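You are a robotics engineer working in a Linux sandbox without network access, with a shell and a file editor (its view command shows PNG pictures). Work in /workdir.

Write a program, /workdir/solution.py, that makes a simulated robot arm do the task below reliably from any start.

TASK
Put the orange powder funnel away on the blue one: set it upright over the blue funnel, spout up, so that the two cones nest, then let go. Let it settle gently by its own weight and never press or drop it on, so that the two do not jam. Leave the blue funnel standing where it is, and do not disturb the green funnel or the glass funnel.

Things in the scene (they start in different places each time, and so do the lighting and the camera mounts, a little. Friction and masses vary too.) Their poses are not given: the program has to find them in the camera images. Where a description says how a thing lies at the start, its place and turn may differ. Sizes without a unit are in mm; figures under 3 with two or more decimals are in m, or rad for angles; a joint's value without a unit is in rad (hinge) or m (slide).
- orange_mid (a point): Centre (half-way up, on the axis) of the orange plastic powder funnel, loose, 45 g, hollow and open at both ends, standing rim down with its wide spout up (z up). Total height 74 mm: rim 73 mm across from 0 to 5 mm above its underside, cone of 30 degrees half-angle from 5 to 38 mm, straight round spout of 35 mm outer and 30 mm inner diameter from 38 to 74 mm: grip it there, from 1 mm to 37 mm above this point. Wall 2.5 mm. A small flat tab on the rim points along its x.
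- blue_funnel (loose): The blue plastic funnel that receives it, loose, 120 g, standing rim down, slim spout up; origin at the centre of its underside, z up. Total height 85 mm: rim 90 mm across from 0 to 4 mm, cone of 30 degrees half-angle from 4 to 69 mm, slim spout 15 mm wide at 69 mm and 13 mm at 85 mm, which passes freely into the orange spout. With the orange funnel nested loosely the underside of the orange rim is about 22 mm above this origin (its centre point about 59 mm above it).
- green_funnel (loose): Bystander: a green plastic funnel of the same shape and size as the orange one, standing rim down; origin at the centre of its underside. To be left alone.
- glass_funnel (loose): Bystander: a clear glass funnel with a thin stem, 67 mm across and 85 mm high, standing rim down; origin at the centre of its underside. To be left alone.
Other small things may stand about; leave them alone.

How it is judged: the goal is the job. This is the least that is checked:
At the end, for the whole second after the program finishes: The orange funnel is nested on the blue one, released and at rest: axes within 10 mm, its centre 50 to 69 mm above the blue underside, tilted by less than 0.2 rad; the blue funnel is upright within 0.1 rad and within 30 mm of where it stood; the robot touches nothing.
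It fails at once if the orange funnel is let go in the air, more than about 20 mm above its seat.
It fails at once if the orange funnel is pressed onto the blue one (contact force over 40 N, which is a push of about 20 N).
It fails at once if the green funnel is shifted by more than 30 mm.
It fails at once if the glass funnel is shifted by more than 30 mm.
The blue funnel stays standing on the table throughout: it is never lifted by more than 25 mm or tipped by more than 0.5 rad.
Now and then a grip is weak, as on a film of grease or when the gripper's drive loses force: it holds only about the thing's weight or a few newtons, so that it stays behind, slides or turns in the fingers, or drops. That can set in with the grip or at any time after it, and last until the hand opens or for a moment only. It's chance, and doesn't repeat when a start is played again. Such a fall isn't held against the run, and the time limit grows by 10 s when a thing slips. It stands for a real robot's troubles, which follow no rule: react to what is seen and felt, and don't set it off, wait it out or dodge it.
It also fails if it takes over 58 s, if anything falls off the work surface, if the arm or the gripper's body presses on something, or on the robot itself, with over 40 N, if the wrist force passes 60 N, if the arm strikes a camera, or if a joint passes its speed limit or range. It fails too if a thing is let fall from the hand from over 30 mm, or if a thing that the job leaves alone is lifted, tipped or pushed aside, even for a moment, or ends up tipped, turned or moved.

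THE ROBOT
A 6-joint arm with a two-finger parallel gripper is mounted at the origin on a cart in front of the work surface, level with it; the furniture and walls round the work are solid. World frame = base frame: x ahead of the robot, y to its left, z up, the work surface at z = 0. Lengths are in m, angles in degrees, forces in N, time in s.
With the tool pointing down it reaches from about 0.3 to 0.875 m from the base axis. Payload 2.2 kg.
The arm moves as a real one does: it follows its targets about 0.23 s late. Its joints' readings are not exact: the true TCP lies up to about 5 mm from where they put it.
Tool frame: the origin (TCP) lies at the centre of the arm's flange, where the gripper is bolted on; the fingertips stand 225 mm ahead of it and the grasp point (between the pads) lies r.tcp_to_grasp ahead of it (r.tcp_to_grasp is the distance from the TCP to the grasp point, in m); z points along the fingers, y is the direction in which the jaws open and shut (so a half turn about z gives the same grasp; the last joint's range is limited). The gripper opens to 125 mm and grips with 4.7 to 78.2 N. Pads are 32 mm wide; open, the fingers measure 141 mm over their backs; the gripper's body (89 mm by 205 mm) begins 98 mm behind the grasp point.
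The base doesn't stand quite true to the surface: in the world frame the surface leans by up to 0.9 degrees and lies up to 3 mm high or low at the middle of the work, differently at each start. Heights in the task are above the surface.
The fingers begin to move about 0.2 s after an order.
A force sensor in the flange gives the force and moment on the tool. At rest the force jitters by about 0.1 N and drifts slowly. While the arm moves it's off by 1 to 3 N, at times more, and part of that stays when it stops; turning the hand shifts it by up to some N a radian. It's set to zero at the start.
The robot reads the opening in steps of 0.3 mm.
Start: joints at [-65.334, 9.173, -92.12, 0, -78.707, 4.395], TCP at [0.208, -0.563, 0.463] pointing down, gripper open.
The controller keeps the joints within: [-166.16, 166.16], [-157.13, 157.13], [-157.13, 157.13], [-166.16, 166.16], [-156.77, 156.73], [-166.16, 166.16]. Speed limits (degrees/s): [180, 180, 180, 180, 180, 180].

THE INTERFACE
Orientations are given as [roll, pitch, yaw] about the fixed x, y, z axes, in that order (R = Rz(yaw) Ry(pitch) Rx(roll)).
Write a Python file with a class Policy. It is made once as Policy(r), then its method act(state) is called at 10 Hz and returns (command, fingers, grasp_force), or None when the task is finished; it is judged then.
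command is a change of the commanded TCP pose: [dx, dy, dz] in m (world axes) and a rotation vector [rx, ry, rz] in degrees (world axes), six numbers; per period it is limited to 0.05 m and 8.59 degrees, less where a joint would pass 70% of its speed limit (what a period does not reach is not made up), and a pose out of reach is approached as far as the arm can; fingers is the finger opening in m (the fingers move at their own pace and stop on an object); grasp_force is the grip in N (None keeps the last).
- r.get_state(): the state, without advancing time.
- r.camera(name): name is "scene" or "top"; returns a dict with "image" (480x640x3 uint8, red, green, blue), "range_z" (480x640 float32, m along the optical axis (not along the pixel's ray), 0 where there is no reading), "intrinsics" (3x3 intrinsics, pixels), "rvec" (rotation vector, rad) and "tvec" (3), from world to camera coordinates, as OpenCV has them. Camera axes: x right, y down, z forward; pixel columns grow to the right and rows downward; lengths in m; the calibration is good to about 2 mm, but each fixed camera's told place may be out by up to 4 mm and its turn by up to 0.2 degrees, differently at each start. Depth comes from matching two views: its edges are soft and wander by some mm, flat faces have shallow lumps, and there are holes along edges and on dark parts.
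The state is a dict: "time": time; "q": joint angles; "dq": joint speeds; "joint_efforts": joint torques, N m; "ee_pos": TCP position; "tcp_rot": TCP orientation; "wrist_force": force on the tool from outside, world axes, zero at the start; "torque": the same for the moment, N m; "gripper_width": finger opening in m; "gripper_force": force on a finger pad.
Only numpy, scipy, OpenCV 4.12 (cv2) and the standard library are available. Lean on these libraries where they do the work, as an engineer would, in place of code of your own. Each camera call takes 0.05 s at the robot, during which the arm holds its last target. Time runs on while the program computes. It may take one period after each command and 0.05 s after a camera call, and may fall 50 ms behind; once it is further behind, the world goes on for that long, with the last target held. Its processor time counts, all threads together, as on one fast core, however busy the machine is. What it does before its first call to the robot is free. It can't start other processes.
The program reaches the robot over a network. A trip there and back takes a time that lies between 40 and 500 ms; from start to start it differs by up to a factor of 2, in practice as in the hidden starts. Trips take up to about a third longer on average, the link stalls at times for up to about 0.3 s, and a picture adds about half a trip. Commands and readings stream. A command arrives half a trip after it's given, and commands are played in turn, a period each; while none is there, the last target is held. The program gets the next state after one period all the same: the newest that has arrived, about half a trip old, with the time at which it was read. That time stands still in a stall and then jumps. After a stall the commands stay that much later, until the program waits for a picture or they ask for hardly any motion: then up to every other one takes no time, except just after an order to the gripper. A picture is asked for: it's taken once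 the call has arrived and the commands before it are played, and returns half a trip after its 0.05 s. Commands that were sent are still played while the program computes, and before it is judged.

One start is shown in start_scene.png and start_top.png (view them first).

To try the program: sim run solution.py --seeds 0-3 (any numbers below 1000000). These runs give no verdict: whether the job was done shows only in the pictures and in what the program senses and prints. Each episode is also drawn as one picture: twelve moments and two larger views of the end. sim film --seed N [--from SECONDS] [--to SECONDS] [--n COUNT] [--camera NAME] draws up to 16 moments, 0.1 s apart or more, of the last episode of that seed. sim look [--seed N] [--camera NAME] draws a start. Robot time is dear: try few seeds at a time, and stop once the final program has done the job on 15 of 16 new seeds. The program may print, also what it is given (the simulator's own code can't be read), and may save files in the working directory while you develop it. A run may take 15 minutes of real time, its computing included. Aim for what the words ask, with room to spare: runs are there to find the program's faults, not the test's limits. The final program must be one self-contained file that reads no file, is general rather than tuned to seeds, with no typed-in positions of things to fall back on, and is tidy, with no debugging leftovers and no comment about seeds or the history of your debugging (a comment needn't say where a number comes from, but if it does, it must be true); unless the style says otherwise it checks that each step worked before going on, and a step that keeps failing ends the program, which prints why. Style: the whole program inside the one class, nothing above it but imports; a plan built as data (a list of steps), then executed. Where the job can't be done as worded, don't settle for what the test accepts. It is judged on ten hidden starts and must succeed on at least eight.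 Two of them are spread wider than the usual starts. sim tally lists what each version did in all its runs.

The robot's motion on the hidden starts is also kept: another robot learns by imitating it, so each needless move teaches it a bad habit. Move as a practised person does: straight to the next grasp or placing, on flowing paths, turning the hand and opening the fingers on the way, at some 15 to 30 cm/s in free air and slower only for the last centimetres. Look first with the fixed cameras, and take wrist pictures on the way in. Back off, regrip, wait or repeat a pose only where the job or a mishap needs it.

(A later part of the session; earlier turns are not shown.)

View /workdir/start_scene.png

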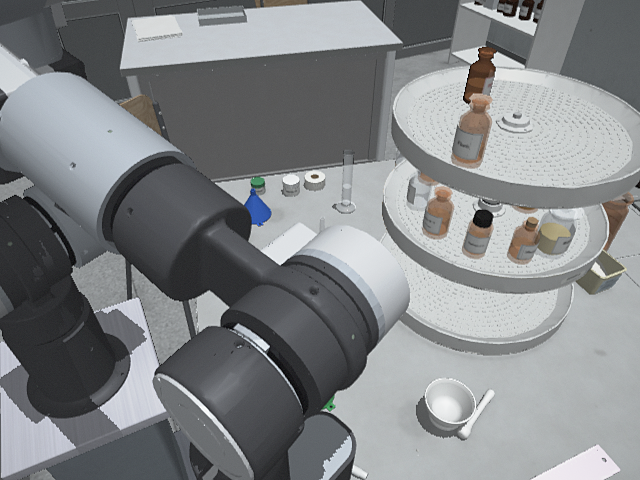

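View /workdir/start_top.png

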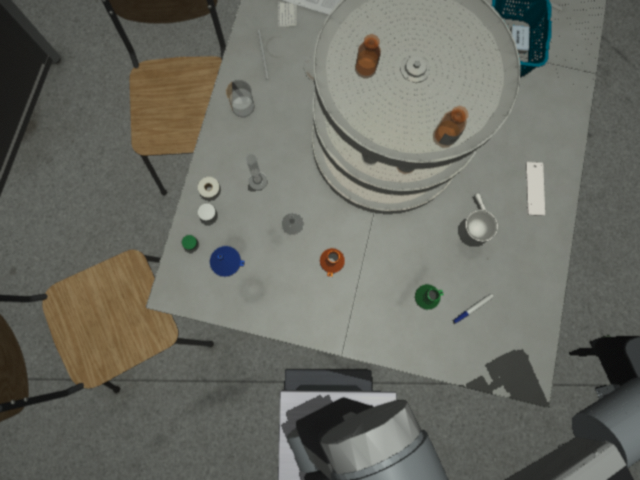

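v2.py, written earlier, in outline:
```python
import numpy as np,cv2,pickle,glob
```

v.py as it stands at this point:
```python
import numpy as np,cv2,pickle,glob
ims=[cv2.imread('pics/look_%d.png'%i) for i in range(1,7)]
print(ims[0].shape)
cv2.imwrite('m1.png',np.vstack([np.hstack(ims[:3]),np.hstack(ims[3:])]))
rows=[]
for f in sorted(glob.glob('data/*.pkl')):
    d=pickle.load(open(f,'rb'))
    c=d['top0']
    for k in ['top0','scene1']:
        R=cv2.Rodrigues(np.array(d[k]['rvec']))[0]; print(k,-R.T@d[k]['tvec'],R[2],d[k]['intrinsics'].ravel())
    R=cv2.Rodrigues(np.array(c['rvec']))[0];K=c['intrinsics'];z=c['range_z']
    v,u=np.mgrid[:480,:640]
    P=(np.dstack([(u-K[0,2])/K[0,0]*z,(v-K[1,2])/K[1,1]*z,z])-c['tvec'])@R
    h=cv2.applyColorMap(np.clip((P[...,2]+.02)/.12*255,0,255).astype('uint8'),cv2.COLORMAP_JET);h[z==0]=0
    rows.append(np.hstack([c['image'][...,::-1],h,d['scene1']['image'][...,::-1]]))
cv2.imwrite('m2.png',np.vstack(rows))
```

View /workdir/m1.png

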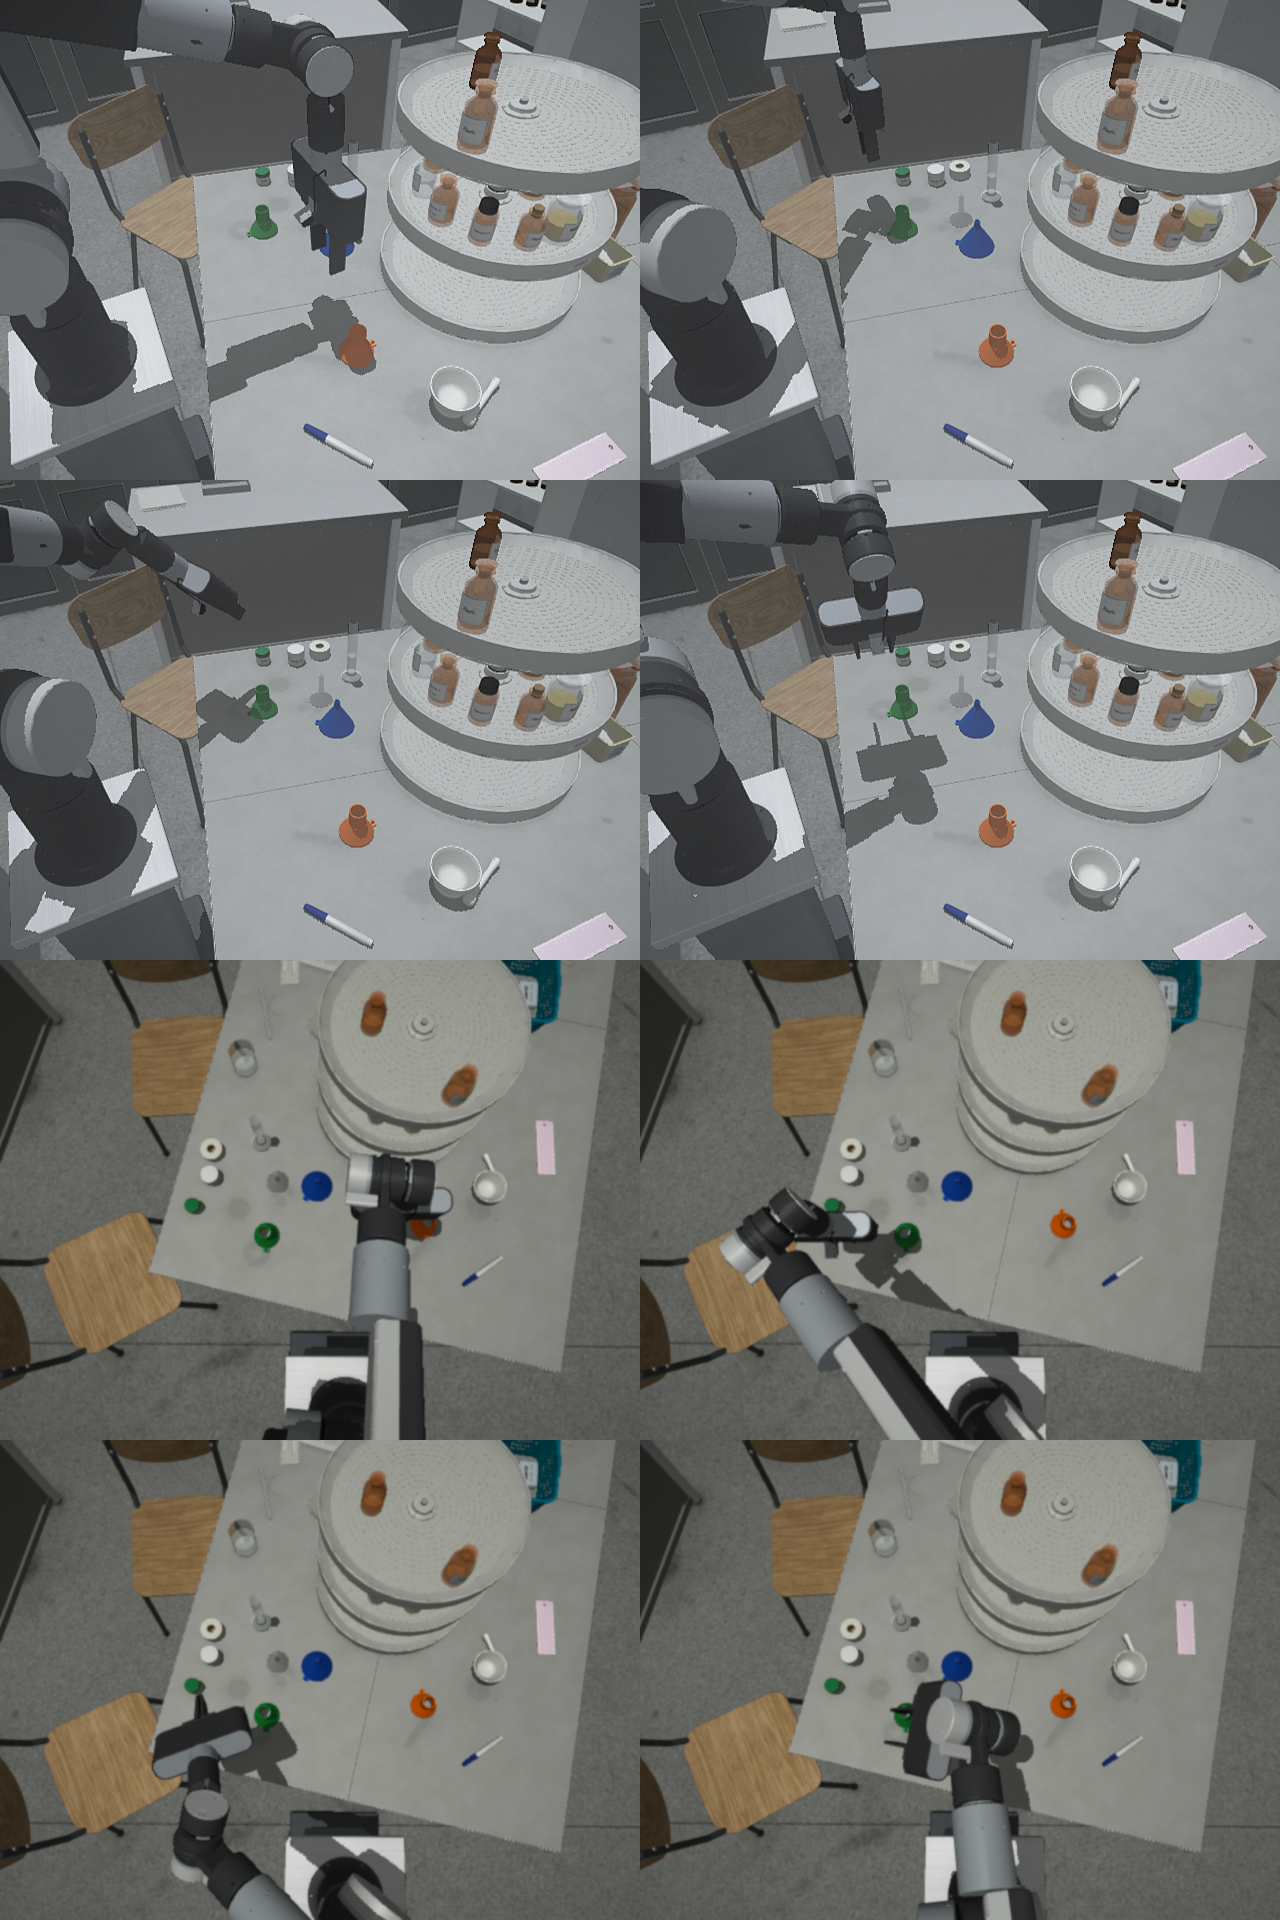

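```bash
cd /workdir; cat > v4.py <<'E'
import numpy as np,cv2,pickle,itertools
from scipy.spatial.transform import Rotation as Ro
from v2 import cloud
np.set_printoptions(precision=4,suppress=True,linewidth=200)
log,pics=pickle.load(open('log/kin.pkl','rb'))
q=np.radians([l[0]['q'] for l in log]);p=np.array([l[0]['ee_pos'] for l in log]);R=Ro.from_euler('xyz',[l[0]['tcp_rot'] for l in log],degrees=True)
ax='zyyzyz';res=[]
for sg in itertools.product((1,-1),repeat=6):
    Rs=[Ro.identity(len(q))]
    for i in range(6): Rs.append(Rs[-1]*Ro.from_euler(ax[i],sg[i]*q[:,i]))
    E=Rs[-1].inv()*R; res.append(((E*E.mean().inv()).magnitude().max(),sg,E.mean().as_matrix(),Rs))
res.sort(key=lambda a:a[0]);print(res[0][:3]);Rs=res[0][3]
A=np.concatenate([r.as_matrix() for r in Rs[1:]],2).reshape(-1,18)
x=np.linalg.lstsq(A,p.ravel(),rcond=1e-9)[0];print(x.reshape(6,3),abs(A@x-p.ravel()).max())
ims=[]
pp=[(c,s) for a,b,s in pics for c in (a,b)]
d=pickle.load(open('data/3_882.pkl','rb'));
for sel in (pp,[pp[0],pp[1],(d['scene1'],d['st'])]):
  for a in (0,1):
    im=np.zeros((1000,640,3),'uint8');im[::40]=50;im[:,::40]=50;im[480]=150;im[:,320]=150
    for c,s in sel:
        P,ok=cloud(c);T=Ro.from_euler('xyz',s['tcp_rot'],degrees=True).inv().apply(P[ok]-s['ee_pos'])
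        m=(abs(T[:,0])<.155)&(abs(T[:,1])<.155)&(T[:,2]>-.235)&(T[:,2]<.25)
        for t in T[m]: cv2.circle(im,(int(320+t[a]*2000),int(480+t[2]*2000)),1,(0,255,255),-1)
    ims.append(im)
cv2.imwrite('m1.png',np.hstack(ims))
cr=[]
for k in (0,1):
    c=pics[k][0];P,ok=cloud(c);h=cv2.applyColorMap(np.clip((P[...,2]+.02)/.12*255,0,255).astype('uint8'),cv2.COLORMAP_JET);h[~ok]=0
    cr+= [c['image'][180:390,290:390,::-1],h[180:390,290:390]]
cv2.imwrite('m2.png',cv2.resize(np.hstack(cr),None,fx=4,fy=4,interpolation=0))
E
python3 v4.py
```

View /workdir/m1.png

View /workdir/m2.png

```text
(np.float64(1.5677470398825365e-15), (1, 1, -1, 1, -1, 1), array([[-1., -0.,  0.],
       [ 0., -1.,  0.],
       [ 0.,  0.,  1.]]))
[[-0.      0.0053  0.3396]
 [-0.      0.0053  0.4041]
 [-0.      0.0053  0.2722]
 [-0.     -0.0309  0.2722]
 [-0.     -0.0309  0.0843]
 [ 0.     -0.      0.0843]] 1.3877787807814457e-15
```

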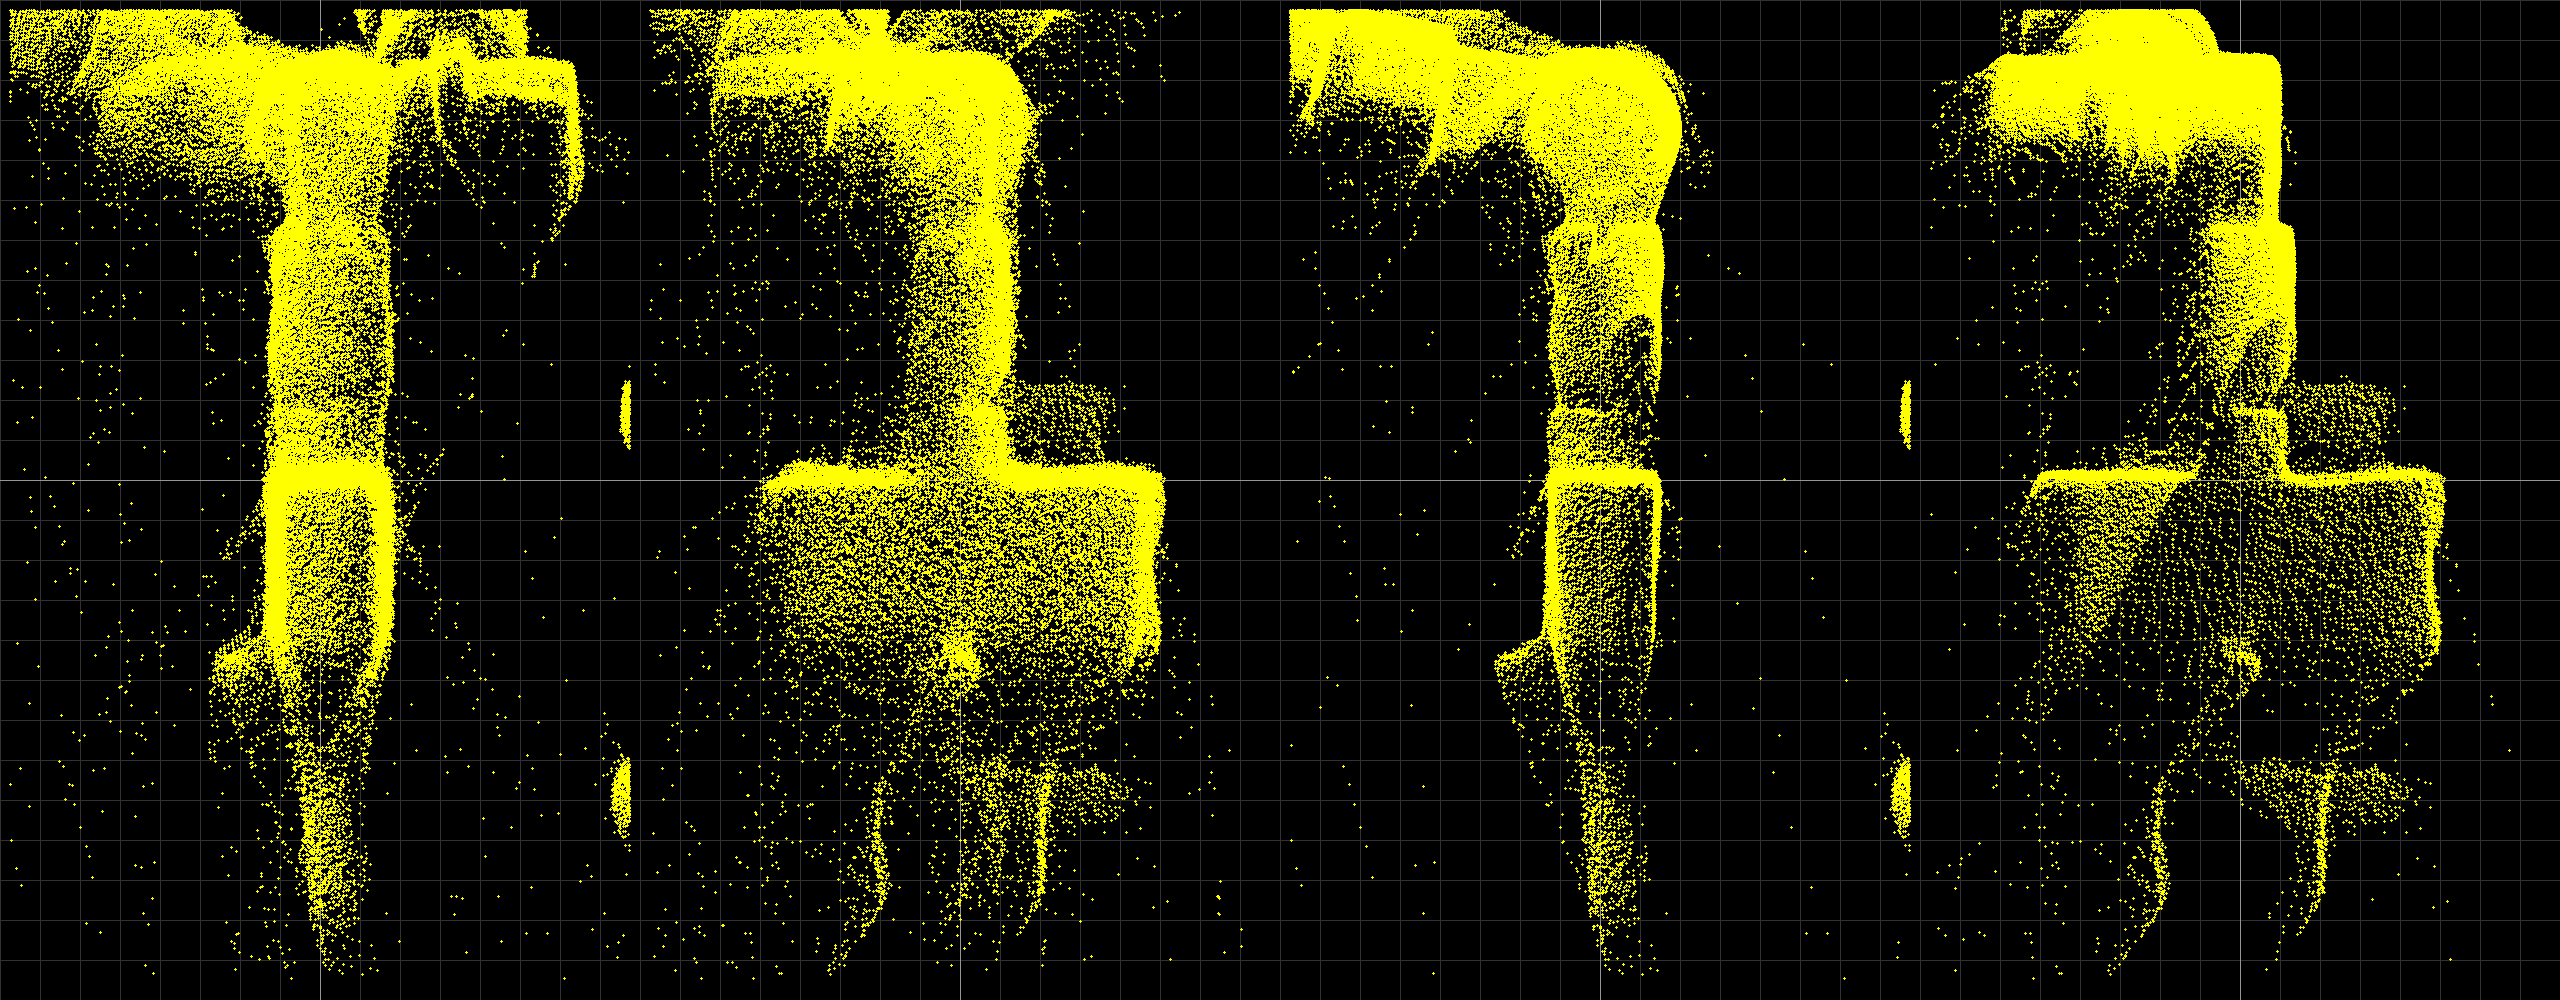

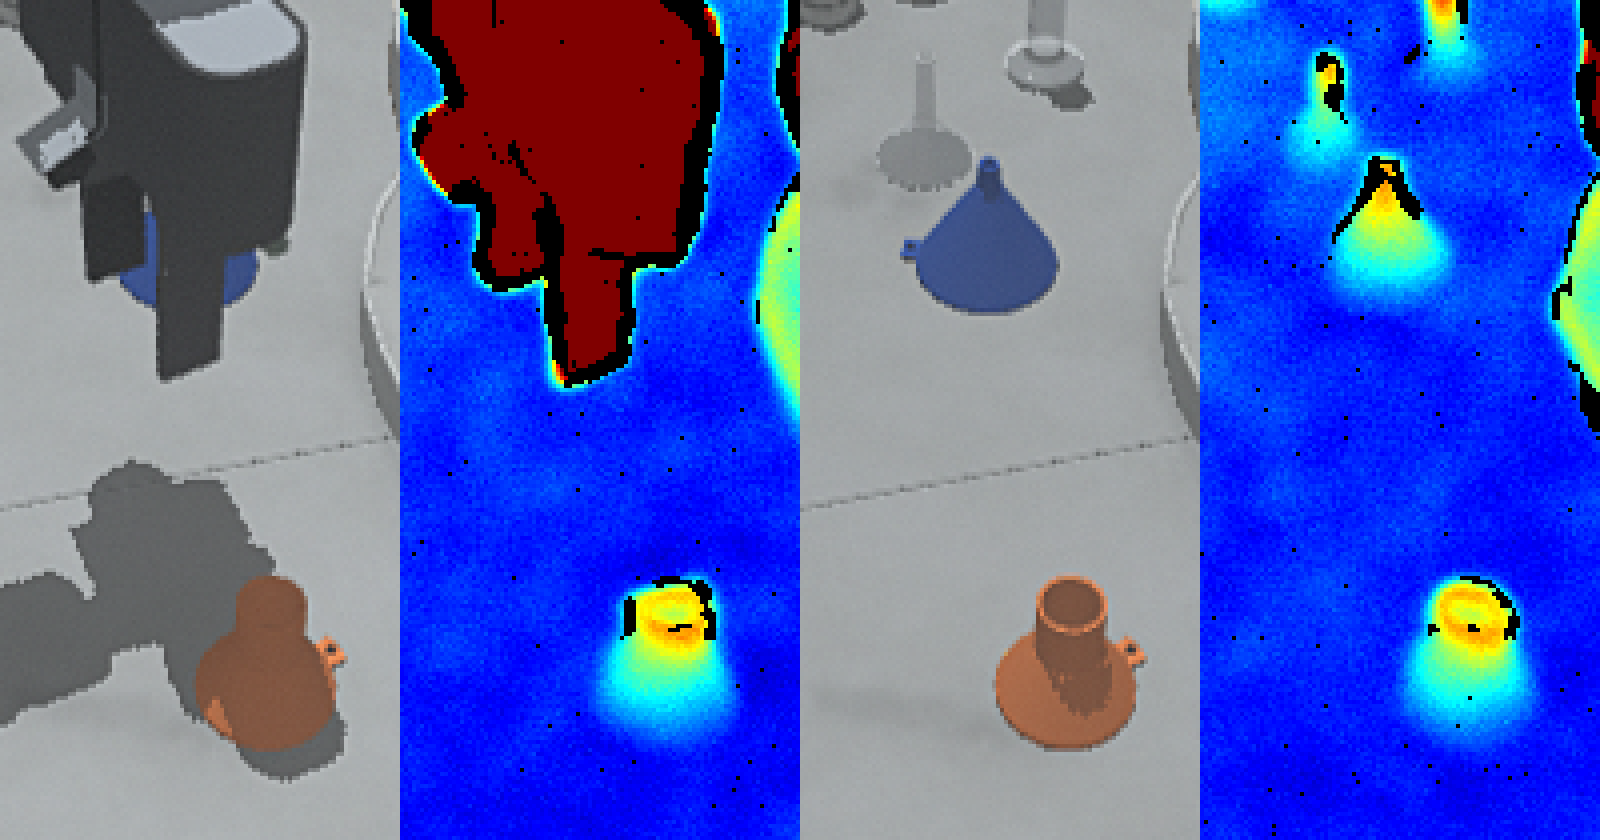

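```bash
cd /workdir; cat > solution.py <<'E'
from collections import Counter
from types import SimpleNamespace

import cv2
import numpy as np
from scipy.optimize import least_squares
from scipy.spatial.transform import Rotation


class Policy:
    """Nests the orange funnel on the blue one.

    The top camera finds the funnels and maps what stands around them. The scene
    camera lines the held funnel up with the blue one and checks the result.

    A hand pose is (grasp point, Rotation); a funnel pose is (centre of its
    underside, unit axis towards the spout). Units are m, rad, N and s.
    """

    # Funnels, as (height, outer radius) rings: rim, rim, neck, end of the spout.
    PROFILE = {
        "orange": np.array([[0, .0365], [.005, .0365], [.038, .0175], [.074, .0175]]),
        "blue": np.array([[0, .045], [.004, .045], [.069, .0075], [.085, .0065]]),
    }
    SPOUT_WIDTH = .035
    GRIP_HEIGHT = .058      # grasp point above the orange rim
    SEAT_HEIGHT = .022      # orange rim above the surface: nested,
    ALIGN_HEIGHT = .078     # while it is lined up,
    CARRY_HEIGHT = .135     # and while it is carried
    SETTLE_GAP = .003       # what the funnel sinks by its own weight

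    # Arm and gripper.
    START_TCP, START_YAW = (.208, -.563, .463), np.radians(-69.729)
    SHOULDER_HEIGHT, UPPER_ARM, FOREARM, WRIST_TO_TCP = .3396, .4041, .5444, .1686
    SHOULDER_OFFSET, WRIST_OFFSET = .0159, .0618
    JOINT_LOW = np.radians([-155, -100, -150, -150, -145, -155])
    JOINT_HIGH = np.radians([155, 100, -20, 150, -18, 155])
    OPEN_WIDTH = .075
    GRIP_FORCE = 8.         # light, so that the spout slides before it can be jammed on
    CONTACT_FORCE = 4.5

    # Motion.
    PERIOD = .1
    SPEED, ACCELERATION, TURN_SPEED, JOINT_SPEED = .28, .7, 1., 1.5
    WANTED_CLEARANCE = .04
    MAX_FAILURES = 4

    # Obstacle map: corner, cells, cell size and height step.
    MAP_CORNER, MAP_SHAPE, MAP_CELL, MAP_STEP = np.array([0., -.8]), (220, 320), .005, .01

    def __init__(self, r):
        self.r = r
        self.state = None
        turn = Rotation.from_euler("xyz", [np.pi, 0, self.START_YAW])
        self.target = (self.START_TCP + turn.apply([0, 0, r.tcp_to_grasp]), turn)
        self.fingers = self.OPEN_WIDTH
        self.up = None              # normal of the work surface
        self.free_space = None      # distance to the nearest obstacle, per height step
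        self.scene_eye = None       # place of the scene camera
        self.orange = self.blue = None
        self.pick = self.place = None
        self.in_hand = None         # orange funnel's pose in the hand's frame
        self.scene_shift = None     # the held funnel as the scene camera sees it, less as felt
        self.plan = self.build_plan()
        self.commands = self.execute()

    def act(self, state):
        self.state = state
        return next(self.commands, None)

    # ------------------------------------------------------------------ plan

    def build_plan(self):
        """The steps in order. A failed step runs its remedies, then the plan resumes."""
        refetch = dict(remedies=[self.stand_clear, self.find_again], resume=self.reach)
        return [
            dict(step=self.survey, remedies=[], resume=self.survey),
            dict(step=self.reach, **refetch),
            dict(step=self.grip, **refetch),
            dict(step=self.carry, **refetch),
            dict(step=self.align, **refetch),
            dict(step=self.lower, remedies=[self.back_off], resume=self.align),
            dict(step=self.release, remedies=[], resume=self.release),
            dict(step=self.verify, **refetch),
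        ]

    def execute(self):
        """Runs the plan. Steps yield commands and return None, or why they failed."""
        order = [entry["step"] for entry in self.plan]
        failures = Counter()
        todo = list(self.plan)
        while todo:
            entry = todo.pop(0)
            name = entry["step"].__name__
            fault = yield from entry["step"]()
            if fault:
                failures[name] += 1
                print(f"{self.state['time']:.1f} s: {name} failed: {fault}")
                if failures[name] >= self.MAX_FAILURES:
                    print(f"Giving up, {name} keeps failing: {fault}")
                    return
                todo = [dict(entry, step=remedy) for remedy in entry["remedies"]]
                todo += self.plan[order.index(entry["resume"]):]
            elif self.is_nested(self.orange, self.blue):
                print("The orange funnel is nested on the blue one.")
                return

    # ----------------------------------------------------------------- steps

    def survey(self):
        """Finds both funnels and the obstacles."""
        self.scene_eye = self.look("scene").eye
        view = self.look("top")
        self.up = view.up
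        self.blue = self.find_funnel(view, "blue")
        self.orange = self.find_funnel(view, "orange")
        if self.blue is None or self.orange is None:
            yield self.command()
            return "the top camera does not show both funnels"
        self.free_space = self.map_free_space(view)

    def reach(self):
        """Brings the open fingers down around the orange spout."""
        if not self.choose_poses():
            return "no grasp is within reach and clear of other things"
        self.fingers = self.OPEN_WIDTH
        path = self.route(self.pick, self.CARRY_HEIGHT + .03, loaded=False)
        if path is None:
            return "no clear way to the orange funnel"
        return (yield from self.follow(path, end_speed=.05, feel_within=.06))

    def grip(self):
        """Closes on the spout and notes how the funnel sits in the hand."""
        if not (yield from self.arrive(.012)):
            return "the hand did not reach the spout"
        for self.fingers in (.055, .043, .033, .02):
            yield self.command()
        yield from self.hold(2)
        view = self.look("scene")
        if not (yield from self.wait_for(self.holds_firmly, 1.)):
            return (f"no firm hold on the spout ({self.state['gripper_width'] * 1e3:.0f} mm, "
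                    f"{self.state['gripper_force']:.1f} N)")
        self.up = self.unit(self.up + view.up)
        felt = self.held_pose(self.hand_pose())
        seen = self.fit_level(view, "orange", felt, self.height(self.orange[0]))
        self.scene_shift = None if seen is None else seen[0] - felt[0]

    def carry(self):
        """Lifts the funnel, takes it across and starts it down over the blue spout."""
        path = self.route(self.align_pose(), self.CARRY_HEIGHT + self.GRIP_HEIGHT, loaded=True)
        if path is None:
            return "no clear way to the blue funnel"
        return (yield from self.follow(path, end_speed=.05, loaded=True))

    def align(self):
        """Measures both funnels in one picture, in which the calibration errors cancel."""
        yield from self.hold(2)
        view = self.look("scene")
        if not self.holds_spout():
            return "the funnel slipped out of the fingers"
        point, turn = self.hand_pose()
        blue = self.fit_level(view, "blue", self.blue, 0.)
        orange = self.fit_held(view, (point, turn))
        if blue is None or orange is None:
            print("The scene camera's view is blocked: placing by the top camera and by feel.")
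            return None
        seat = blue[0] + (self.SEAT_HEIGHT + self.SETTLE_GAP) * view.up
        righting = Rotation.align_vectors(self.up, orange[1])[0]
        rim = self.held_pose((point, turn))[0] - point
        self.place = (point + seat - orange[0] + rim - righting.apply(rim), righting * turn)

    def lower(self):
        """Centres the funnel and lowers it to just above its seat."""
        start, end = self.target[0], self.place[0]
        centred = end + .7 * ((start - end) @ self.up) * self.up
        path = self.make_path([start, centred, end], self.place[1], turning=(0, .6))
        unloaded = self.state["wrist_force"]
        fault = yield from self.follow(path, end_speed=.015, loaded=True, feel_within=np.inf)
        if not fault:
            arrived = yield from self.arrive(.003, lambda: self.feels_contact(unloaded))
            if self.feels_contact(unloaded):
                yield from self.recoil()
            return None if arrived else "the hand did not reach the seat"
        seated = self.holds_spout() and (self.target[0] - end) @ self.up < .01
        return None if seated else fault

    def release(self):
        """Eases the grip so that the funnel settles between the pads, opens and withdraws."""
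        for self.fingers in (self.SPOUT_WIDTH + .004, self.SPOUT_WIDTH + .012, .065):
            yield self.command()
        if not (yield from self.wait_for(lambda: not self.holds_spout(), 2.)):
            return "the fingers did not open"
        point, turn = self.target
        yield from self.follow(self.make_path([point, point + .07 * self.up], turn))

    def verify(self):
        """Checks in a picture that the orange funnel sits on the blue one."""
        yield self.command()
        if not self.relocate(self.look("scene")):
            return "the orange funnel is not to be seen"
        if not self.is_nested(self.orange, self.blue):
            return "the orange funnel is not seated"

    def back_off(self):
        """Remedy: returns to the height at which the funnels are lined up."""
        point, turn = self.align_pose()
        yield from self.follow(self.make_path([self.target[0], point], turn))

    def stand_clear(self):
        """Remedy: opens the hand and raises it above the funnels."""
        self.fingers = self.OPEN_WIDTH
        point, turn = self.target
        rise = self.CARRY_HEIGHT - self.height(point)
        if rise > .005:
            if not (yield from self.wait_for(lambda: not self.holds_spout(), 2.)):
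                return "the fingers did not open"
            yield from self.follow(self.make_path([point, point + rise * self.up], turn))

    def find_again(self):
        """Remedy: finds where the orange funnel has come to rest, moving aside if need be."""
        yield from self.hold(2)
        for camera in ("scene", "top"):
            for _ in range(8):
                before = self.orange
                if not self.relocate(self.look(camera)):
                    break
                upright = self.orange[1] @ self.up > .99
                if upright or np.linalg.norm(self.orange[0] - before[0]) < .002:
                    return None
        point, turn = self.target
        swing = Rotation.from_euler("z", -.5 if point[1] > .15 else .5)
        aside = swing.apply(np.r_[.42 * self.unit(point[:2]), .25])
        path = self.route((aside, swing * turn), .25, loaded=False)
        if path is not None:
            yield from self.follow(path)
        return "the orange funnel is not to be seen at rest"

    # ---------------------------------------------------------------- sensing

    def hand_pose(self):
        turn = Rotation.from_euler("xyz", self.state["tcp_rot"], degrees=True)
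        return self.state["ee_pos"] + turn.apply([0, 0, self.r.tcp_to_grasp]), turn

    def held_pose(self, hand, in_hand=None):
        origin, axis = in_hand or self.in_hand
        return hand[0] + hand[1].apply(origin), hand[1].apply(axis)

    def align_pose(self):
        rise = self.ALIGN_HEIGHT - self.SEAT_HEIGHT - self.SETTLE_GAP
        return self.place[0] + rise * self.up, self.place[1]

    def height(self, points):
        return (points - self.blue[0]) @ self.up

    def holds_spout(self):
        return abs(self.state["gripper_width"] - self.SPOUT_WIDTH) < .003

    def holds_firmly(self):
        return self.holds_spout() and self.state["gripper_force"] > .4 * self.GRIP_FORCE

    def feels_contact(self, unloaded):
        return (self.state["wrist_force"] - unloaded) @ self.up > self.CONTACT_FORCE

    def is_nested(self, orange, blue):
        off = orange[0] - blue[0] - self.SEAT_HEIGHT * blue[1]
        return np.linalg.norm(off) < .006 and orange[1] @ blue[1] > np.cos(.16)

    # ----------------------------------------------------------------- motion

    def command(self, pose=None):
        """The command that takes the hand's target to a pose, or keeps it."""
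        (old, old_turn), (new, new_turn) = self.target, pose or self.target
        self.target = (new, new_turn)
        ahead = [0, 0, self.r.tcp_to_grasp]
        move = new - new_turn.apply(ahead) - old + old_turn.apply(ahead)
        spin = (new_turn * old_turn.inv()).as_rotvec(degrees=True)
        return np.r_[move, spin], self.fingers, self.GRIP_FORCE

    def hold(self, periods):
        for _ in range(periods):
            yield self.command()

    def wait_for(self, condition, seconds):
        deadline = self.state["time"] + seconds
        while not condition() and self.state["time"] < deadline:
            yield self.command()
        return condition()

    def arrive(self, tolerance, stop=lambda: False):
        """Waits until the hand has caught up with its target."""
        return self.wait_for(
            lambda: stop() or np.linalg.norm(self.hand_pose()[0] - self.target[0]) < tolerance, 2.)

    def recoil(self):
        """Takes back the part of a descent that the arm has not yet made."""
        point, turn = self.target
        back = (self.hand_pose()[0] - point) @ self.up + .001
        periods = int(abs(back) / .025) + 1
        for share in np.arange(1, periods + 1) / periods:
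            yield self.command((point + share * back * self.up, turn))
        yield from self.hold(3)

    def follow(self, path, end_speed=SPEED, loaded=False, feel_within=0.):
        """Plays a path; stops if the load is lost or contact is felt near the path's end."""
        unloaded = self.state["wrist_force"]
        for pose in self.timed(path, end_speed):
            stride = pose[0] - self.target[0]
            yield self.command(pose)
            if loaded and not self.holds_spout():
                if self.state["gripper_width"] < self.SPOUT_WIDTH:
                    self.fingers = self.OPEN_WIDTH
                    yield from self.recoil() if stride @ self.up < -1e-3 else self.brake(stride)
                    return "the funnel slipped out of the fingers"
            if np.linalg.norm(self.hand_pose()[0] - path.points[-1]) > feel_within:
                unloaded = .6 * unloaded + .4 * self.state["wrist_force"]
            elif self.feels_contact(unloaded):
                yield from self.recoil()
                return "touched something on the way down"

    def brake(self, stride):
        for share in (.6, .3):
            yield self.command((self.target[0] + share * stride, self.target[1]))

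    def make_path(self, corners, end_turn, turning=(0, 1)):
        """A line with rounded corners; the hand turns over the given share of its length."""
        corners = np.array(corners)
        last = len(corners) - 1
        t = np.linspace(0, 1, 25)[:, None]
        pieces = [corners[:1]]
        for i in range(1, last):
            ends = []
            for j in (i - 1, i + 1):
                leg = corners[j] - corners[i]
                share = 1. if j in (0, last) else .5
                if i in (1, last - 1):
                    share = min(share, .065 / max(np.linalg.norm(leg), 1e-9))
                ends.append(share * leg)
            pieces.append(corners[i] + (1 - t) ** 2 * ends[0] + t ** 2 * ends[1])
        line = np.vstack(pieces + [corners[-1:]])
        length = np.r_[0, np.cumsum(np.linalg.norm(np.diff(line, axis=0), axis=1))]
        progress = np.linspace(0, 1, 120)
        points = self.interpolate(progress * length[-1], length, line)
        turned = np.interp(progress, turning, (0, 1))
        start_turn = self.target[1]
        spins = np.outer(turned ** 2 * (3 - 2 * turned), (end_turn * start_turn.inv()).as_rotvec())
        return SimpleNamespace(points=points, spins=spins, start_turn=start_turn,
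                               turns=Rotation.from_rotvec(spins) * start_turn)

    def timed(self, path, end_speed):
        """One pose per period along a path, within the speed and acceleration limits."""
        joints = self.solve_arm(path.points, path.turns).joints
        steps = np.max([
            np.linalg.norm(np.diff(path.points, axis=0), axis=1),
            np.linalg.norm(np.diff(path.spins, axis=0), axis=1) * self.SPEED / self.TURN_SPEED,
            np.abs(np.diff(joints, axis=0)).max(axis=1) * self.SPEED / self.JOINT_SPEED], axis=0)
        done = np.r_[0, np.cumsum(steps + 1e-9)]
        left = done[-1] - done
        speed = np.minimum(np.sqrt(2 * self.ACCELERATION * np.minimum(done, left)),
                           np.minimum(self.SPEED, end_speed + 3 * left))
        clock = np.r_[0, np.cumsum(2 * np.diff(done) / (speed[1:] + speed[:-1]))]
        ticks = np.linspace(0, clock[-1], int(clock[-1] / self.PERIOD) + 2)[1:]
        turns = Rotation.from_rotvec(self.interpolate(ticks, clock, path.spins)) * path.start_turn
        return zip(self.interpolate(ticks, clock, path.points), turns)

    # --------------------------------------------------------------- planning

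    def choose_poses(self):
        """Chooses how to grip and to place: with room around the hand and little turning."""
        origin, axis = self.orange
        grasp = origin + self.GRIP_HEIGHT * axis
        seat = self.blue[0] + (self.SEAT_HEIGHT + self.SETTLE_GAP + self.GRIP_HEIGHT) * self.up
        around = self.ring(self.up, 48)
        if axis @ self.up > .9:
            jaws, leans = self.ring(axis, 48), np.radians([0, -12, 12])
        else:
            jaws = np.outer([1, -1], self.unit(np.cross(axis, self.up)))
            leans = np.radians([-75, -65, -55, -45, 45, 55, 65, 75])
            grasp = grasp + .005 * self.up
        best = np.inf
        for lean in leans:
            picks, places = self.grips(axis, jaws, lean), self.grips(self.up, around, lean)
            pick_cost = self.pose_cost(grasp, picks)
            pick_cost += .15 * (picks * self.target[1].inv()).magnitude()
            between = 2 * np.arccos(np.abs(picks.as_quat() @ places.as_quat().T).clip(max=1))
            cost = pick_cost[:, None] + self.pose_cost(seat, places) + .6 * between + 6 * abs(lean)
            i, j = np.unravel_index(cost.argmin(), cost.shape)
            if cost[i, j] < best:
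                best, self.pick, self.place = cost[i, j], (grasp, picks[i]), (seat, places[j])
                self.in_hand = tuple(picks[i].inv().apply([origin - grasp, axis]))
        return best < np.inf

    def grips(self, axis, jaws, lean):
        """Hand orientations that hold a spout across the jaws, leaning away from its axis."""
        along = np.broadcast_to(-axis, jaws.shape)
        square = Rotation.from_matrix(np.stack([np.cross(jaws, along), jaws, along], axis=2))
        return square * Rotation.from_euler("y", lean)

    def pose_cost(self, point, turns):
        """Penalises tight clearance, a twisted wrist and hiding the funnel from the camera."""
        points = np.tile(point, (len(turns), 1))
        room = self.clearance(points, turns, loaded=False)
        twist = np.abs(self.solve_arm(points, turns).joints[:, [3, 5]]).sum(axis=1)
        rim = point - self.GRIP_HEIGHT * self.up
        centres, radii = self.body_spheres(points, turns)
        off_sight = np.linalg.norm(np.cross(centres - rim, self.unit(self.scene_eye - rim)), axis=2)
        hiding = np.clip(1 - (off_sight - radii).min(axis=1) / .04, 0, None)
        tight = np.clip(1 - room / self.WANTED_CLEARANCE, 0, None)
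        return np.where(room > 0, 8 * tight ** 2 + hiding + .1 * twist ** 2, np.inf)

    def route(self, goal, height, loaded):
        """Up, across and down to a pose, bowed towards the base as far as obstacles demand."""
        start, end = self.target[0], goal[0]
        rise, fall = (max(0, height - self.height(point)) for point in (start, end))
        first, last = start + rise * self.up, end + fall * self.up
        if np.linalg.norm(np.cross(end - start, self.up)) < .03 and not loaded:
            rise, fall = 0, max(0, (start - end) @ self.up)
            first, last = start, end + fall * self.up
        middle = (first + last) / 2
        inward = -self.unit(middle * [1, 1, 0])
        total = rise + fall + np.linalg.norm(last - first) + 1e-9
        turning = (.5 * rise / total, 1 - .6 * fall / total)
        best, most_room = None, 0
        for bow in np.arange(0, .22, .03):
            path = self.make_path([start, first, middle + bow * inward, last, end], goal[1], turning)
            room = self.clearance(path.points, path.turns, loaded)
            aloft = self.height(path.points) > height - .02
            tightest = room[aloft].min(initial=np.inf) if room.min() > -np.inf else -np.inf
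            if tightest > most_room + .002:
                best, most_room = path, tightest
            if tightest > .7 * self.WANTED_CLEARANCE:
                break
        return best

    def clearance(self, points, turns, loaded):
        """Sideways room around arm and hand at each pose; -inf where the pose is impossible."""
        arm = self.solve_arm(points, turns)
        width = self.SPOUT_WIDTH if loaded else self.OPEN_WIDTH
        parts = [arm.spheres, self.body_spheres(points, turns),
                 self.finger_spheres(points, turns, width)]
        if loaded:
            rim, axis = self.held_pose((points, turns))
            rim_radius = self.PROFILE["orange"][0, 1]
            parts.append(((rim + rim_radius * axis)[:, None], [rim_radius]))
        centres = np.concatenate([part[0] for part in parts], axis=1)
        radii = np.concatenate([part[1] for part in parts])
        bottoms = self.height(centres) - radii
        level = np.clip(bottoms / self.MAP_STEP, 0, len(self.free_space) - 1).astype(int)
        room = (self.free_space[(level, *self.map_cells(centres))] - radii).min(axis=1)
        possible = arm.reachable & (loaded | (bottoms.min(axis=1) > .002))
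        return np.where(possible, room, -np.inf)

    def body_spheres(self, points, turns):
        """The gripper's body and the bracket on its side, at each hand pose."""
        spheres = [[0, y, z, .031] for y in np.linspace(-.074, .074, 5) for z in (-.19, -.135)]
        return self.carried(points, turns, spheres + [[-.04, 0, -.118, .021]])

    def finger_spheres(self, points, turns, width):
        return self.carried(points, turns, [
            [x, side * (width / 2 + .004), z, .008]
            for x in (-.01, .01) for side in (-1, 1) for z in np.linspace(-.095, .005, 6)])

    @staticmethod
    def carried(points, turns, spheres):
        spheres = np.array(spheres)
        offsets = np.einsum("nij,kj->nki", turns.as_matrix(), spheres[:, :3])
        return points[:, None] + offsets, spheres[:, 3]

    def solve_arm(self, points, turns):
        """Inverse kinematics, iterating on the wrist's sideways offset."""
        along = turns.apply([0, 0, 1])
        tcp = points - self.r.tcp_to_grasp * along
        wrist = tcp - self.WRIST_TO_TCP * along
        a, b = self.UPPER_ARM, self.FOREARM
        side = np.zeros_like(wrist)
        for _ in range(6):
            x, y, z = (wrist + side - [0, 0, self.SHOULDER_HEIGHT]).T
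            out = np.sqrt(np.maximum(x ** 2 + y ** 2 - self.SHOULDER_OFFSET ** 2, 1e-6))
            base = np.arctan2(y, x) - np.arctan2(self.SHOULDER_OFFSET, out)
            elbow = np.arccos(np.clip((out ** 2 + z ** 2 - a * a - b * b) / (2 * a * b), -1, 1))
            shoulder = np.arctan2(out, z) - np.arctan2(b * np.sin(elbow), a + b * np.cos(elbow))
            frame = Rotation.from_euler("ZY", np.c_[base, shoulder + elbow])
            forearm = frame.apply([0, 0, 1])
            side = self.WRIST_OFFSET * self.unit(np.cross(forearm, along))
        hand = (frame.inv() * turns * Rotation.from_euler("z", np.pi)).as_euler("ZYZ")
        joints = np.c_[base, shoulder, -elbow, hand * [1, -1, 1]]
        spheres = [(tcp - back * along, .033) for back in (.02, .07, .12)]
        spheres += [(wrist + share * side, .045) for share in (0, .7, 1.4)]
        spheres += [(wrist + side - back * forearm, .055) for back in (.07, .14, .21, .28)]
        return SimpleNamespace(
            joints=joints,
            reachable=((joints > self.JOINT_LOW) & (joints < self.JOINT_HIGH)).all(axis=1),
            spheres=(np.stack([s[0] for s in spheres], axis=1), [s[1] for s in spheres]))

    def map_cells(self, points):
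        cells = np.rint((points[..., :2] - self.MAP_CORNER) / self.MAP_CELL).astype(int)
        cells = cells.clip(0, np.subtract(self.MAP_SHAPE, 1))
        return cells[..., 0], cells[..., 1]

    def map_free_space(self, view):
        """Per height step, the distance to anything that tall but the robot and the orange funnel."""
        heights = np.where(view.valid, self.height(view.cloud), -1)
        place = view.cloud[..., :2]
        hand = self.hand_pose()[0][:2]
        under_arm = np.clip(place @ hand / (hand @ hand), 0, 1)[..., None] * hand
        robot = (heights > .15) & (np.linalg.norm(place - under_arm, axis=2) < .2)
        robot = cv2.dilate(robot.astype(np.uint8), np.ones((15, 15), np.uint8)) > 0
        solid = (heights > .016) & ~robot
        points, heights = view.cloud[solid], heights[solid]
        middle = self.orange[0] + .03 * self.orange[1]
        other = np.linalg.norm((points - middle)[:, :2], axis=1) > .052
        tops = np.zeros(self.MAP_SHAPE)
        # Depth misses thin spouts and stems, so everything counts as at least funnel height.
        np.maximum.at(tops, self.map_cells(points[other]), np.maximum(heights[other] + .02, .088))
        return np.array([
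            cv2.distanceTransform((tops <= level).astype(np.uint8), cv2.DIST_L2, 5).clip(max=200)
            for level in np.arange(0, .65, self.MAP_STEP)]) * self.MAP_CELL

    # ----------------------------------------------------------------- vision

    def look(self, camera):
        """A picture with its point cloud, the surface's plane and the two funnel colours."""
        shot = self.r.camera(camera)
        self.state = self.r.get_state()
        matrix, depth = np.asarray(shot["intrinsics"]), shot["range_z"]
        turn = Rotation.from_rotvec(np.ravel(shot["rvec"])).as_matrix()
        eye = -turn.T @ np.ravel(shot["tvec"])
        rows, columns = np.indices(depth.shape, dtype=np.float32)
        cloud = cv2.transform(cv2.merge([columns * depth, rows * depth, depth]),
                              np.c_[turn.T @ np.linalg.inv(matrix), eye])

        points, colours = cloud[::4, ::4].reshape(-1, 3), shot["image"][::4, ::4].reshape(-1, 3)
        near = (points[:, 0] > .25) & (np.hypot(*points.T[:2]) < .9) & (np.abs(points[:, 2]) < .03)
        points, colours = points[near], colours[near]
        design = np.c_[points[:, :2], np.ones(len(points))]
        flat = np.ones(len(points), bool)
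        for band in (.012, .007, .005, .005):
            plane = np.linalg.lstsq(design[flat], points[flat, 2], rcond=None)[0]
            flat = np.abs(design @ plane - points[:, 2]) < band

        white = np.median(colours[flat], axis=0).astype(np.float32)
        red, green, blue = (c / w for c, w in zip(cv2.split(shot["image"]), white))
        return SimpleNamespace(
            eye=eye, projection=matrix @ turn, focal=matrix[0, 0], cloud=cloud, valid=depth > 0,
            up=self.unit(np.r_[-plane[:2], 1]), floor=np.r_[0, 0, plane[2]],
            grey=(red + green + blue) / 3,
            chroma={"orange": red - green - .6 * np.maximum(green - blue, 0),
                    "blue": blue - np.maximum(red, green)})

    @staticmethod
    def project(view, points):
        rays = (points - view.eye) @ view.projection.T
        return rays[..., :2] / rays[..., 2:]

    def patches(self, view, colour):
        """The patches of a colour that lie low over the surface, the largest first."""
        mask = view.chroma[colour] > np.maximum(.2 * view.grey, .07)
        _, labels, stats, _ = cv2.connectedComponentsWithStats(mask.astype(np.uint8))
        for label in 1 + np.argsort(-stats[1:, cv2.CC_STAT_AREA]):
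            x, y, w, h, area = stats[label]
            if area < 100:
                break
            box = np.s_[max(y - 5, 0):y + h + 5, max(x - 5, 0):x + w + 5]
            inside = labels[box] == label
            points = view.cloud[box][inside & view.valid[box]]
            if len(points) > 15:
                centre = np.median(points, axis=0)
                if -.01 < (centre - view.floor) @ view.up < .18:
                    yield SimpleNamespace(colour=colour, box=box, inside=inside,
                                          points=points, centre=centre)

    def patch_near(self, view, colour, pose):
        middle = pose[0] + .025 * pose[1]
        return next((patch for patch in self.patches(view, colour)
                     if np.linalg.norm(patch.centre - middle) < .06), None)

    def outline(self, view, patch):
        """A patch's sub-pixel outline, a point per pixel, less where the hand borders it."""
        zoom, kernel = 4, np.ones((5, 5), np.uint8)
        chroma = view.chroma[patch.colour][patch.box].clip(min=0)
        cover = chroma / cv2.dilate(chroma, kernel).clip(min=.07)
        cover *= cv2.dilate(patch.inside.astype(np.uint8), kernel[:3, :3])
        fine = cv2.resize(cover, None, fx=zoom, fy=zoom, interpolation=cv2.INTER_LINEAR) > .5
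        contours, _ = cv2.findContours(fine.astype(np.uint8), cv2.RETR_EXTERNAL,
                                       cv2.CHAIN_APPROX_NONE)
        contour = max(contours, key=cv2.contourArea)[::zoom, 0]
        dark = cv2.erode(view.grey[patch.box], kernel)[tuple((contour // zoom).T[::-1])] < .55
        pixels = (contour + .5) / zoom - .5 + [patch.box[1].start, patch.box[0].start]

        point, turn = self.hand_pose()
        hand = (point[None], Rotation.concatenate([turn]))
        by_hand = np.zeros(len(pixels), bool)
        for (centres,), radii in (self.body_spheres(*hand),
                                  self.finger_spheres(*hand, self.state["gripper_width"])):
            size = (radii + .012) * view.focal / np.linalg.norm(centres - view.eye, axis=1)
            apart = np.linalg.norm(pixels[:, None] - self.project(view, centres), axis=2)
            by_hand |= (apart < size).any(axis=1)
        return pixels[~(dark & by_hand)]

    def fit(self, view, patch, models):
        """The funnel pose that best explains a patch, or None if none does.

        A model is (function from parameters to a pose, the parameters' expected spread).
        """
        if patch is None:
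            return None
        pixels = self.outline(view, patch)
        if len(pixels) < 25:
            return None
        heights, radii = self.PROFILE[patch.colour].T
        normals = self.ring(np.array([0., 0., 1.]), 48)[:, :2]
        extents = pixels @ normals.T

        def outside(pose):
            """Signed distance in pixels from the silhouettes of cone and spout, both convex."""
            rings = (pose[0] + heights[:, None, None] * pose[1]
                     + radii[:, None, None] * self.ring(pose[1], 32))
            support = (self.project(view, rings) @ normals.T).max(axis=1)
            return np.minimum((extents - support[:3].max(axis=0)).max(axis=1),
                              (extents - support[2:].max(axis=0)).max(axis=1))

        best = None
        for pose_of, spread in models:
            def residuals(x, scale):
                miss = outside(pose_of(x * spread)) / scale
                return np.r_[np.sign(miss) * np.sqrt(np.log1p(miss ** 2)), x]

            x = np.zeros(len(spread))
            for scale in (2., .5):
                x = least_squares(residuals, x, args=(scale,), ftol=1e-3, max_nfev=12).x
            pose = pose_of(x * spread)
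            miss = np.abs(outside(pose))
            along = (patch.points - pose[0]) @ pose[1]
            across = np.linalg.norm(np.cross(patch.points - pose[0], pose[1]), axis=1)
            depth_miss = np.hypot((across - np.interp(along, heights, radii)).clip(min=0),
                                  along - along.clip(0, heights[-1])).clip(max=.03).mean()
            cost = miss.clip(max=2).mean() + depth_miss / .01 + .03 * len(spread)
            if (miss < 1).mean() > .65 and (best is None or cost < best.cost):
                best = SimpleNamespace(pose=pose, values=x * spread, cost=cost)
        return best

    def sliding(self, view, pose, height):
        """Model: a funnel of known tilt and height above the surface, near a pose."""
        def pose_of(x):
            origin = pose[0] + [x[0], x[1], 0]
            return origin + (height - (origin - view.floor) @ view.up) * view.up, pose[1]
        return pose_of, [.05, .05]

    def lying(self, view, centre, heading):
        """Model: the orange funnel on its side, resting on its rim and the end of its spout."""
        _, (rim_top, rim_radius), _, (length, spout_radius) = self.PROFILE["orange"]
        droop = np.arctan2(rim_radius - spout_radius, length - rim_top)
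        height = rim_radius * np.cos(droop) + rim_top * np.sin(droop)

        def pose_of(x):
            level = np.array([np.cos(heading + x[2]), np.sin(heading + x[2]), 0])
            level -= (level @ view.up) * view.up
            axis = np.cos(droop) * self.unit(level) - np.sin(droop) * view.up
            return self.sliding(view, (centre - .028 * axis, axis), height)[0](x)
        return pose_of, [.05, .05, 1.]

    def perched(self, blue):
        """Model: the orange funnel on the blue one, whether seated or askew."""
        def pose_of(x):
            return (blue[0] + self.SEAT_HEIGHT * blue[1] + x[:3],
                    self.unit(blue[1] + [x[3], x[4], 0]))
        return pose_of, [.002, .002, .004, .15, .15]

    def fit_level(self, view, colour, pose, height):
        """A funnel's pose as this view has it, given roughly where and exactly how high it is."""
        found = self.fit(view, self.patch_near(view, colour, pose),
                         [self.sliding(view, pose, height)])
        return found and found.pose

    def fit_held(self, view, hand):
        """The held funnel's pose as this view has it; notes if it slid or turned in the fingers."""
        felt = self.held_pose(hand)
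        patch = self.patch_near(view, "orange", felt)
        firm = self.fit(view, patch, [self.sliding(view, felt, self.height(felt[0]))])
        if self.scene_shift is None:
            return firm and firm.pose
        down = hand[1].inv().apply(-self.up)

        def slipped(x):
            origin, axis = Rotation.from_rotvec([0, x[0], 0]).apply(np.array(self.in_hand))
            return origin + x[1] * down + [x[2], x[3], 0], axis

        def pose_of(x):
            return self.held_pose((hand[0] + self.scene_shift, hand[1]), slipped(x))

        doubt = .004 + .004 * (hand[1] * self.pick[1].inv()).magnitude()
        loose = self.fit(view, patch, [(pose_of, [.2, .02, doubt / 4, doubt / 4])])
        if firm and (loose is None or (
                np.linalg.norm(firm.pose[0] - felt[0] - self.scene_shift) < doubt
                and firm.cost < loose.cost + .15)):
            return firm.pose
        if loose:
            print(f"The funnel has moved in the fingers: {loose.values[1] * 1e3:.0f} mm down, "
                  f"{np.degrees(loose.values[0]):.0f} degrees round.")
            self.in_hand = slipped(loose.values)
        return loose and loose.pose

    def find_funnel(self, view, colour):
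        """A funnel that stands upright anywhere on the surface."""
        fits = [self.fit(view, patch, [self.sliding(view, (patch.centre, view.up), 0.)])
                for patch in self.patches(view, colour)]
        found = min(filter(None, fits), key=lambda fit: fit.cost, default=None)
        return found and found.pose

    def relocate(self, view):
        """Updates the loose orange funnel's pose: on the blue one, standing or lying."""
        blue = self.fit_level(view, "blue", self.blue, 0.)
        for patch in self.patches(view, "orange"):
            models = [self.sliding(view, (patch.centre, view.up), 0.)]
            if np.linalg.norm((patch.centre - self.blue[0])[:2]) < .045:
                models = [self.perched(blue or self.blue)]
            found = self.fit(view, patch, models)
            if found is None or found.cost > .6:
                models += [self.lying(view, patch.centre, heading)
                           for heading in np.radians(range(0, 360, 60))]
                found = self.fit(view, patch, models)
            if found:
                origin, axis = found.pose
                if blue is not None:
                    origin = origin + self.blue[0] - blue[0]
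                seen_height = (found.pose[0] - view.floor) @ view.up
                self.orange = (origin + (seen_height - self.height(origin)) * self.up, axis)
                return True
        return False

    # --------------------------------------------------------------- geometry

    @staticmethod
    def unit(vectors):
        return vectors / np.linalg.norm(vectors, axis=-1, keepdims=True).clip(min=1e-9)

    @classmethod
    def ring(cls, axis, count):
        """Unit vectors evenly spread around an axis."""
        least = np.argmin(np.abs(axis) + [0, .3, .3])
        first = cls.unit(np.eye(3)[least] - axis[least] * axis)
        angles = np.arange(count)[:, None] * 2 * np.pi / count
        return np.cos(angles) * first + np.sin(angles) * np.cross(axis, first)

    @staticmethod
    def interpolate(at, knots, rows):
        return np.column_stack([np.interp(at, knots, column) for column in rows.T])
E
cat > off.py <<'E'
import numpy as np,pickle,glob,time
from solution import Policy
from scipy.spatial.transform import Rotation as Ro
np.set_printoptions(precision=4,suppress=True,linewidth=200)
class R:
    tcp_to_grasp=.2134
    def camera(s,n): return s.c[n]
    def get_state(s): return s.st
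class P(Policy):
    def fit(s,v,p,m):
        t=time.time();f=Policy.fit(s,v,p,m); print('   fit',p and p.colour,f and (f.pose[0],round(f.cost,2)),round(time.time()-t,3)); return f
for f in sorted(glob.glob('data/*.pkl')):
    d=pickle.load(open(f,'rb'));r=R();r.c={'top':d['top0'],'scene':d['scene1']};r.st=d['st']
    p=P(r);p.state=r.st;t=time.time();print(list(p.survey()),time.time()-t)
    t=time.time();p.choose_poses();print(time.time()-t)
    for h in (p.pick,p.place): print(h[0],h[1].as_euler('xyz',degrees=True),p.clearance(h[0][None],Ro.concatenate([h[1]]),False))
    print(np.degrees(p.solve_arm(p.target[0][None],Ro.concatenate([p.target[1]])).joints))
    t=time.time();pa=p.route(p.pick,.165,False);print(len(list(p.timed(pa,.05))),p.clearance(pa.points,pa.turns,False).min(),time.time()-t)
    p.target=p.pick;pa=p.route(p.align_pose(),.193,True);print(len(list(p.timed(pa,.05))),p.clearance(pa.points,pa.turns,True)[::8])
    for n in ('top','scene'): v=p.look(n);print(n,v.up,(v.floor-[.5,0,0])@v.up)
    r.c['top']=d['top2'];v=p.look('top');print(v.up,(v.floor-[.5,0,0])@v.up);p.find_funnel(v,'blue');p.find_funnel(v,'orange')
log,pics=pickle.load(open('log/kin.pkl','rb'))
for a,b,s in pics:
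    r.c={'scene':a};r.st=s;v=p.look('scene');print(v.up,(v.floor-[.5,0,0])@v.up);p.relocate(v)
E
OMP_NUM_THREADS=1 python3 off.py
```

```text
   fit blue None 0.011
   fit blue (array([ 0.4438,  0.1216, -0.0076]), np.float64(0.73)) 0.004
   fit orange (array([ 0.4612,  0.3108, -0.0054]), np.float64(0.73)) 0.005
[] 0.12687253952026367
0.015240907669067383
Traceback (most recent call last):
  File "/workdir/off.py", line 16, in <module>
    for h in (p.pick,p.place): print(h[0],h[1].as_euler('xyz',degrees=True),p.clearance(h[0][None],Ro.concatenate([h[1]]),False))
                                     ~^^^
TypeError: 'NoneType' object is not subscriptable
```

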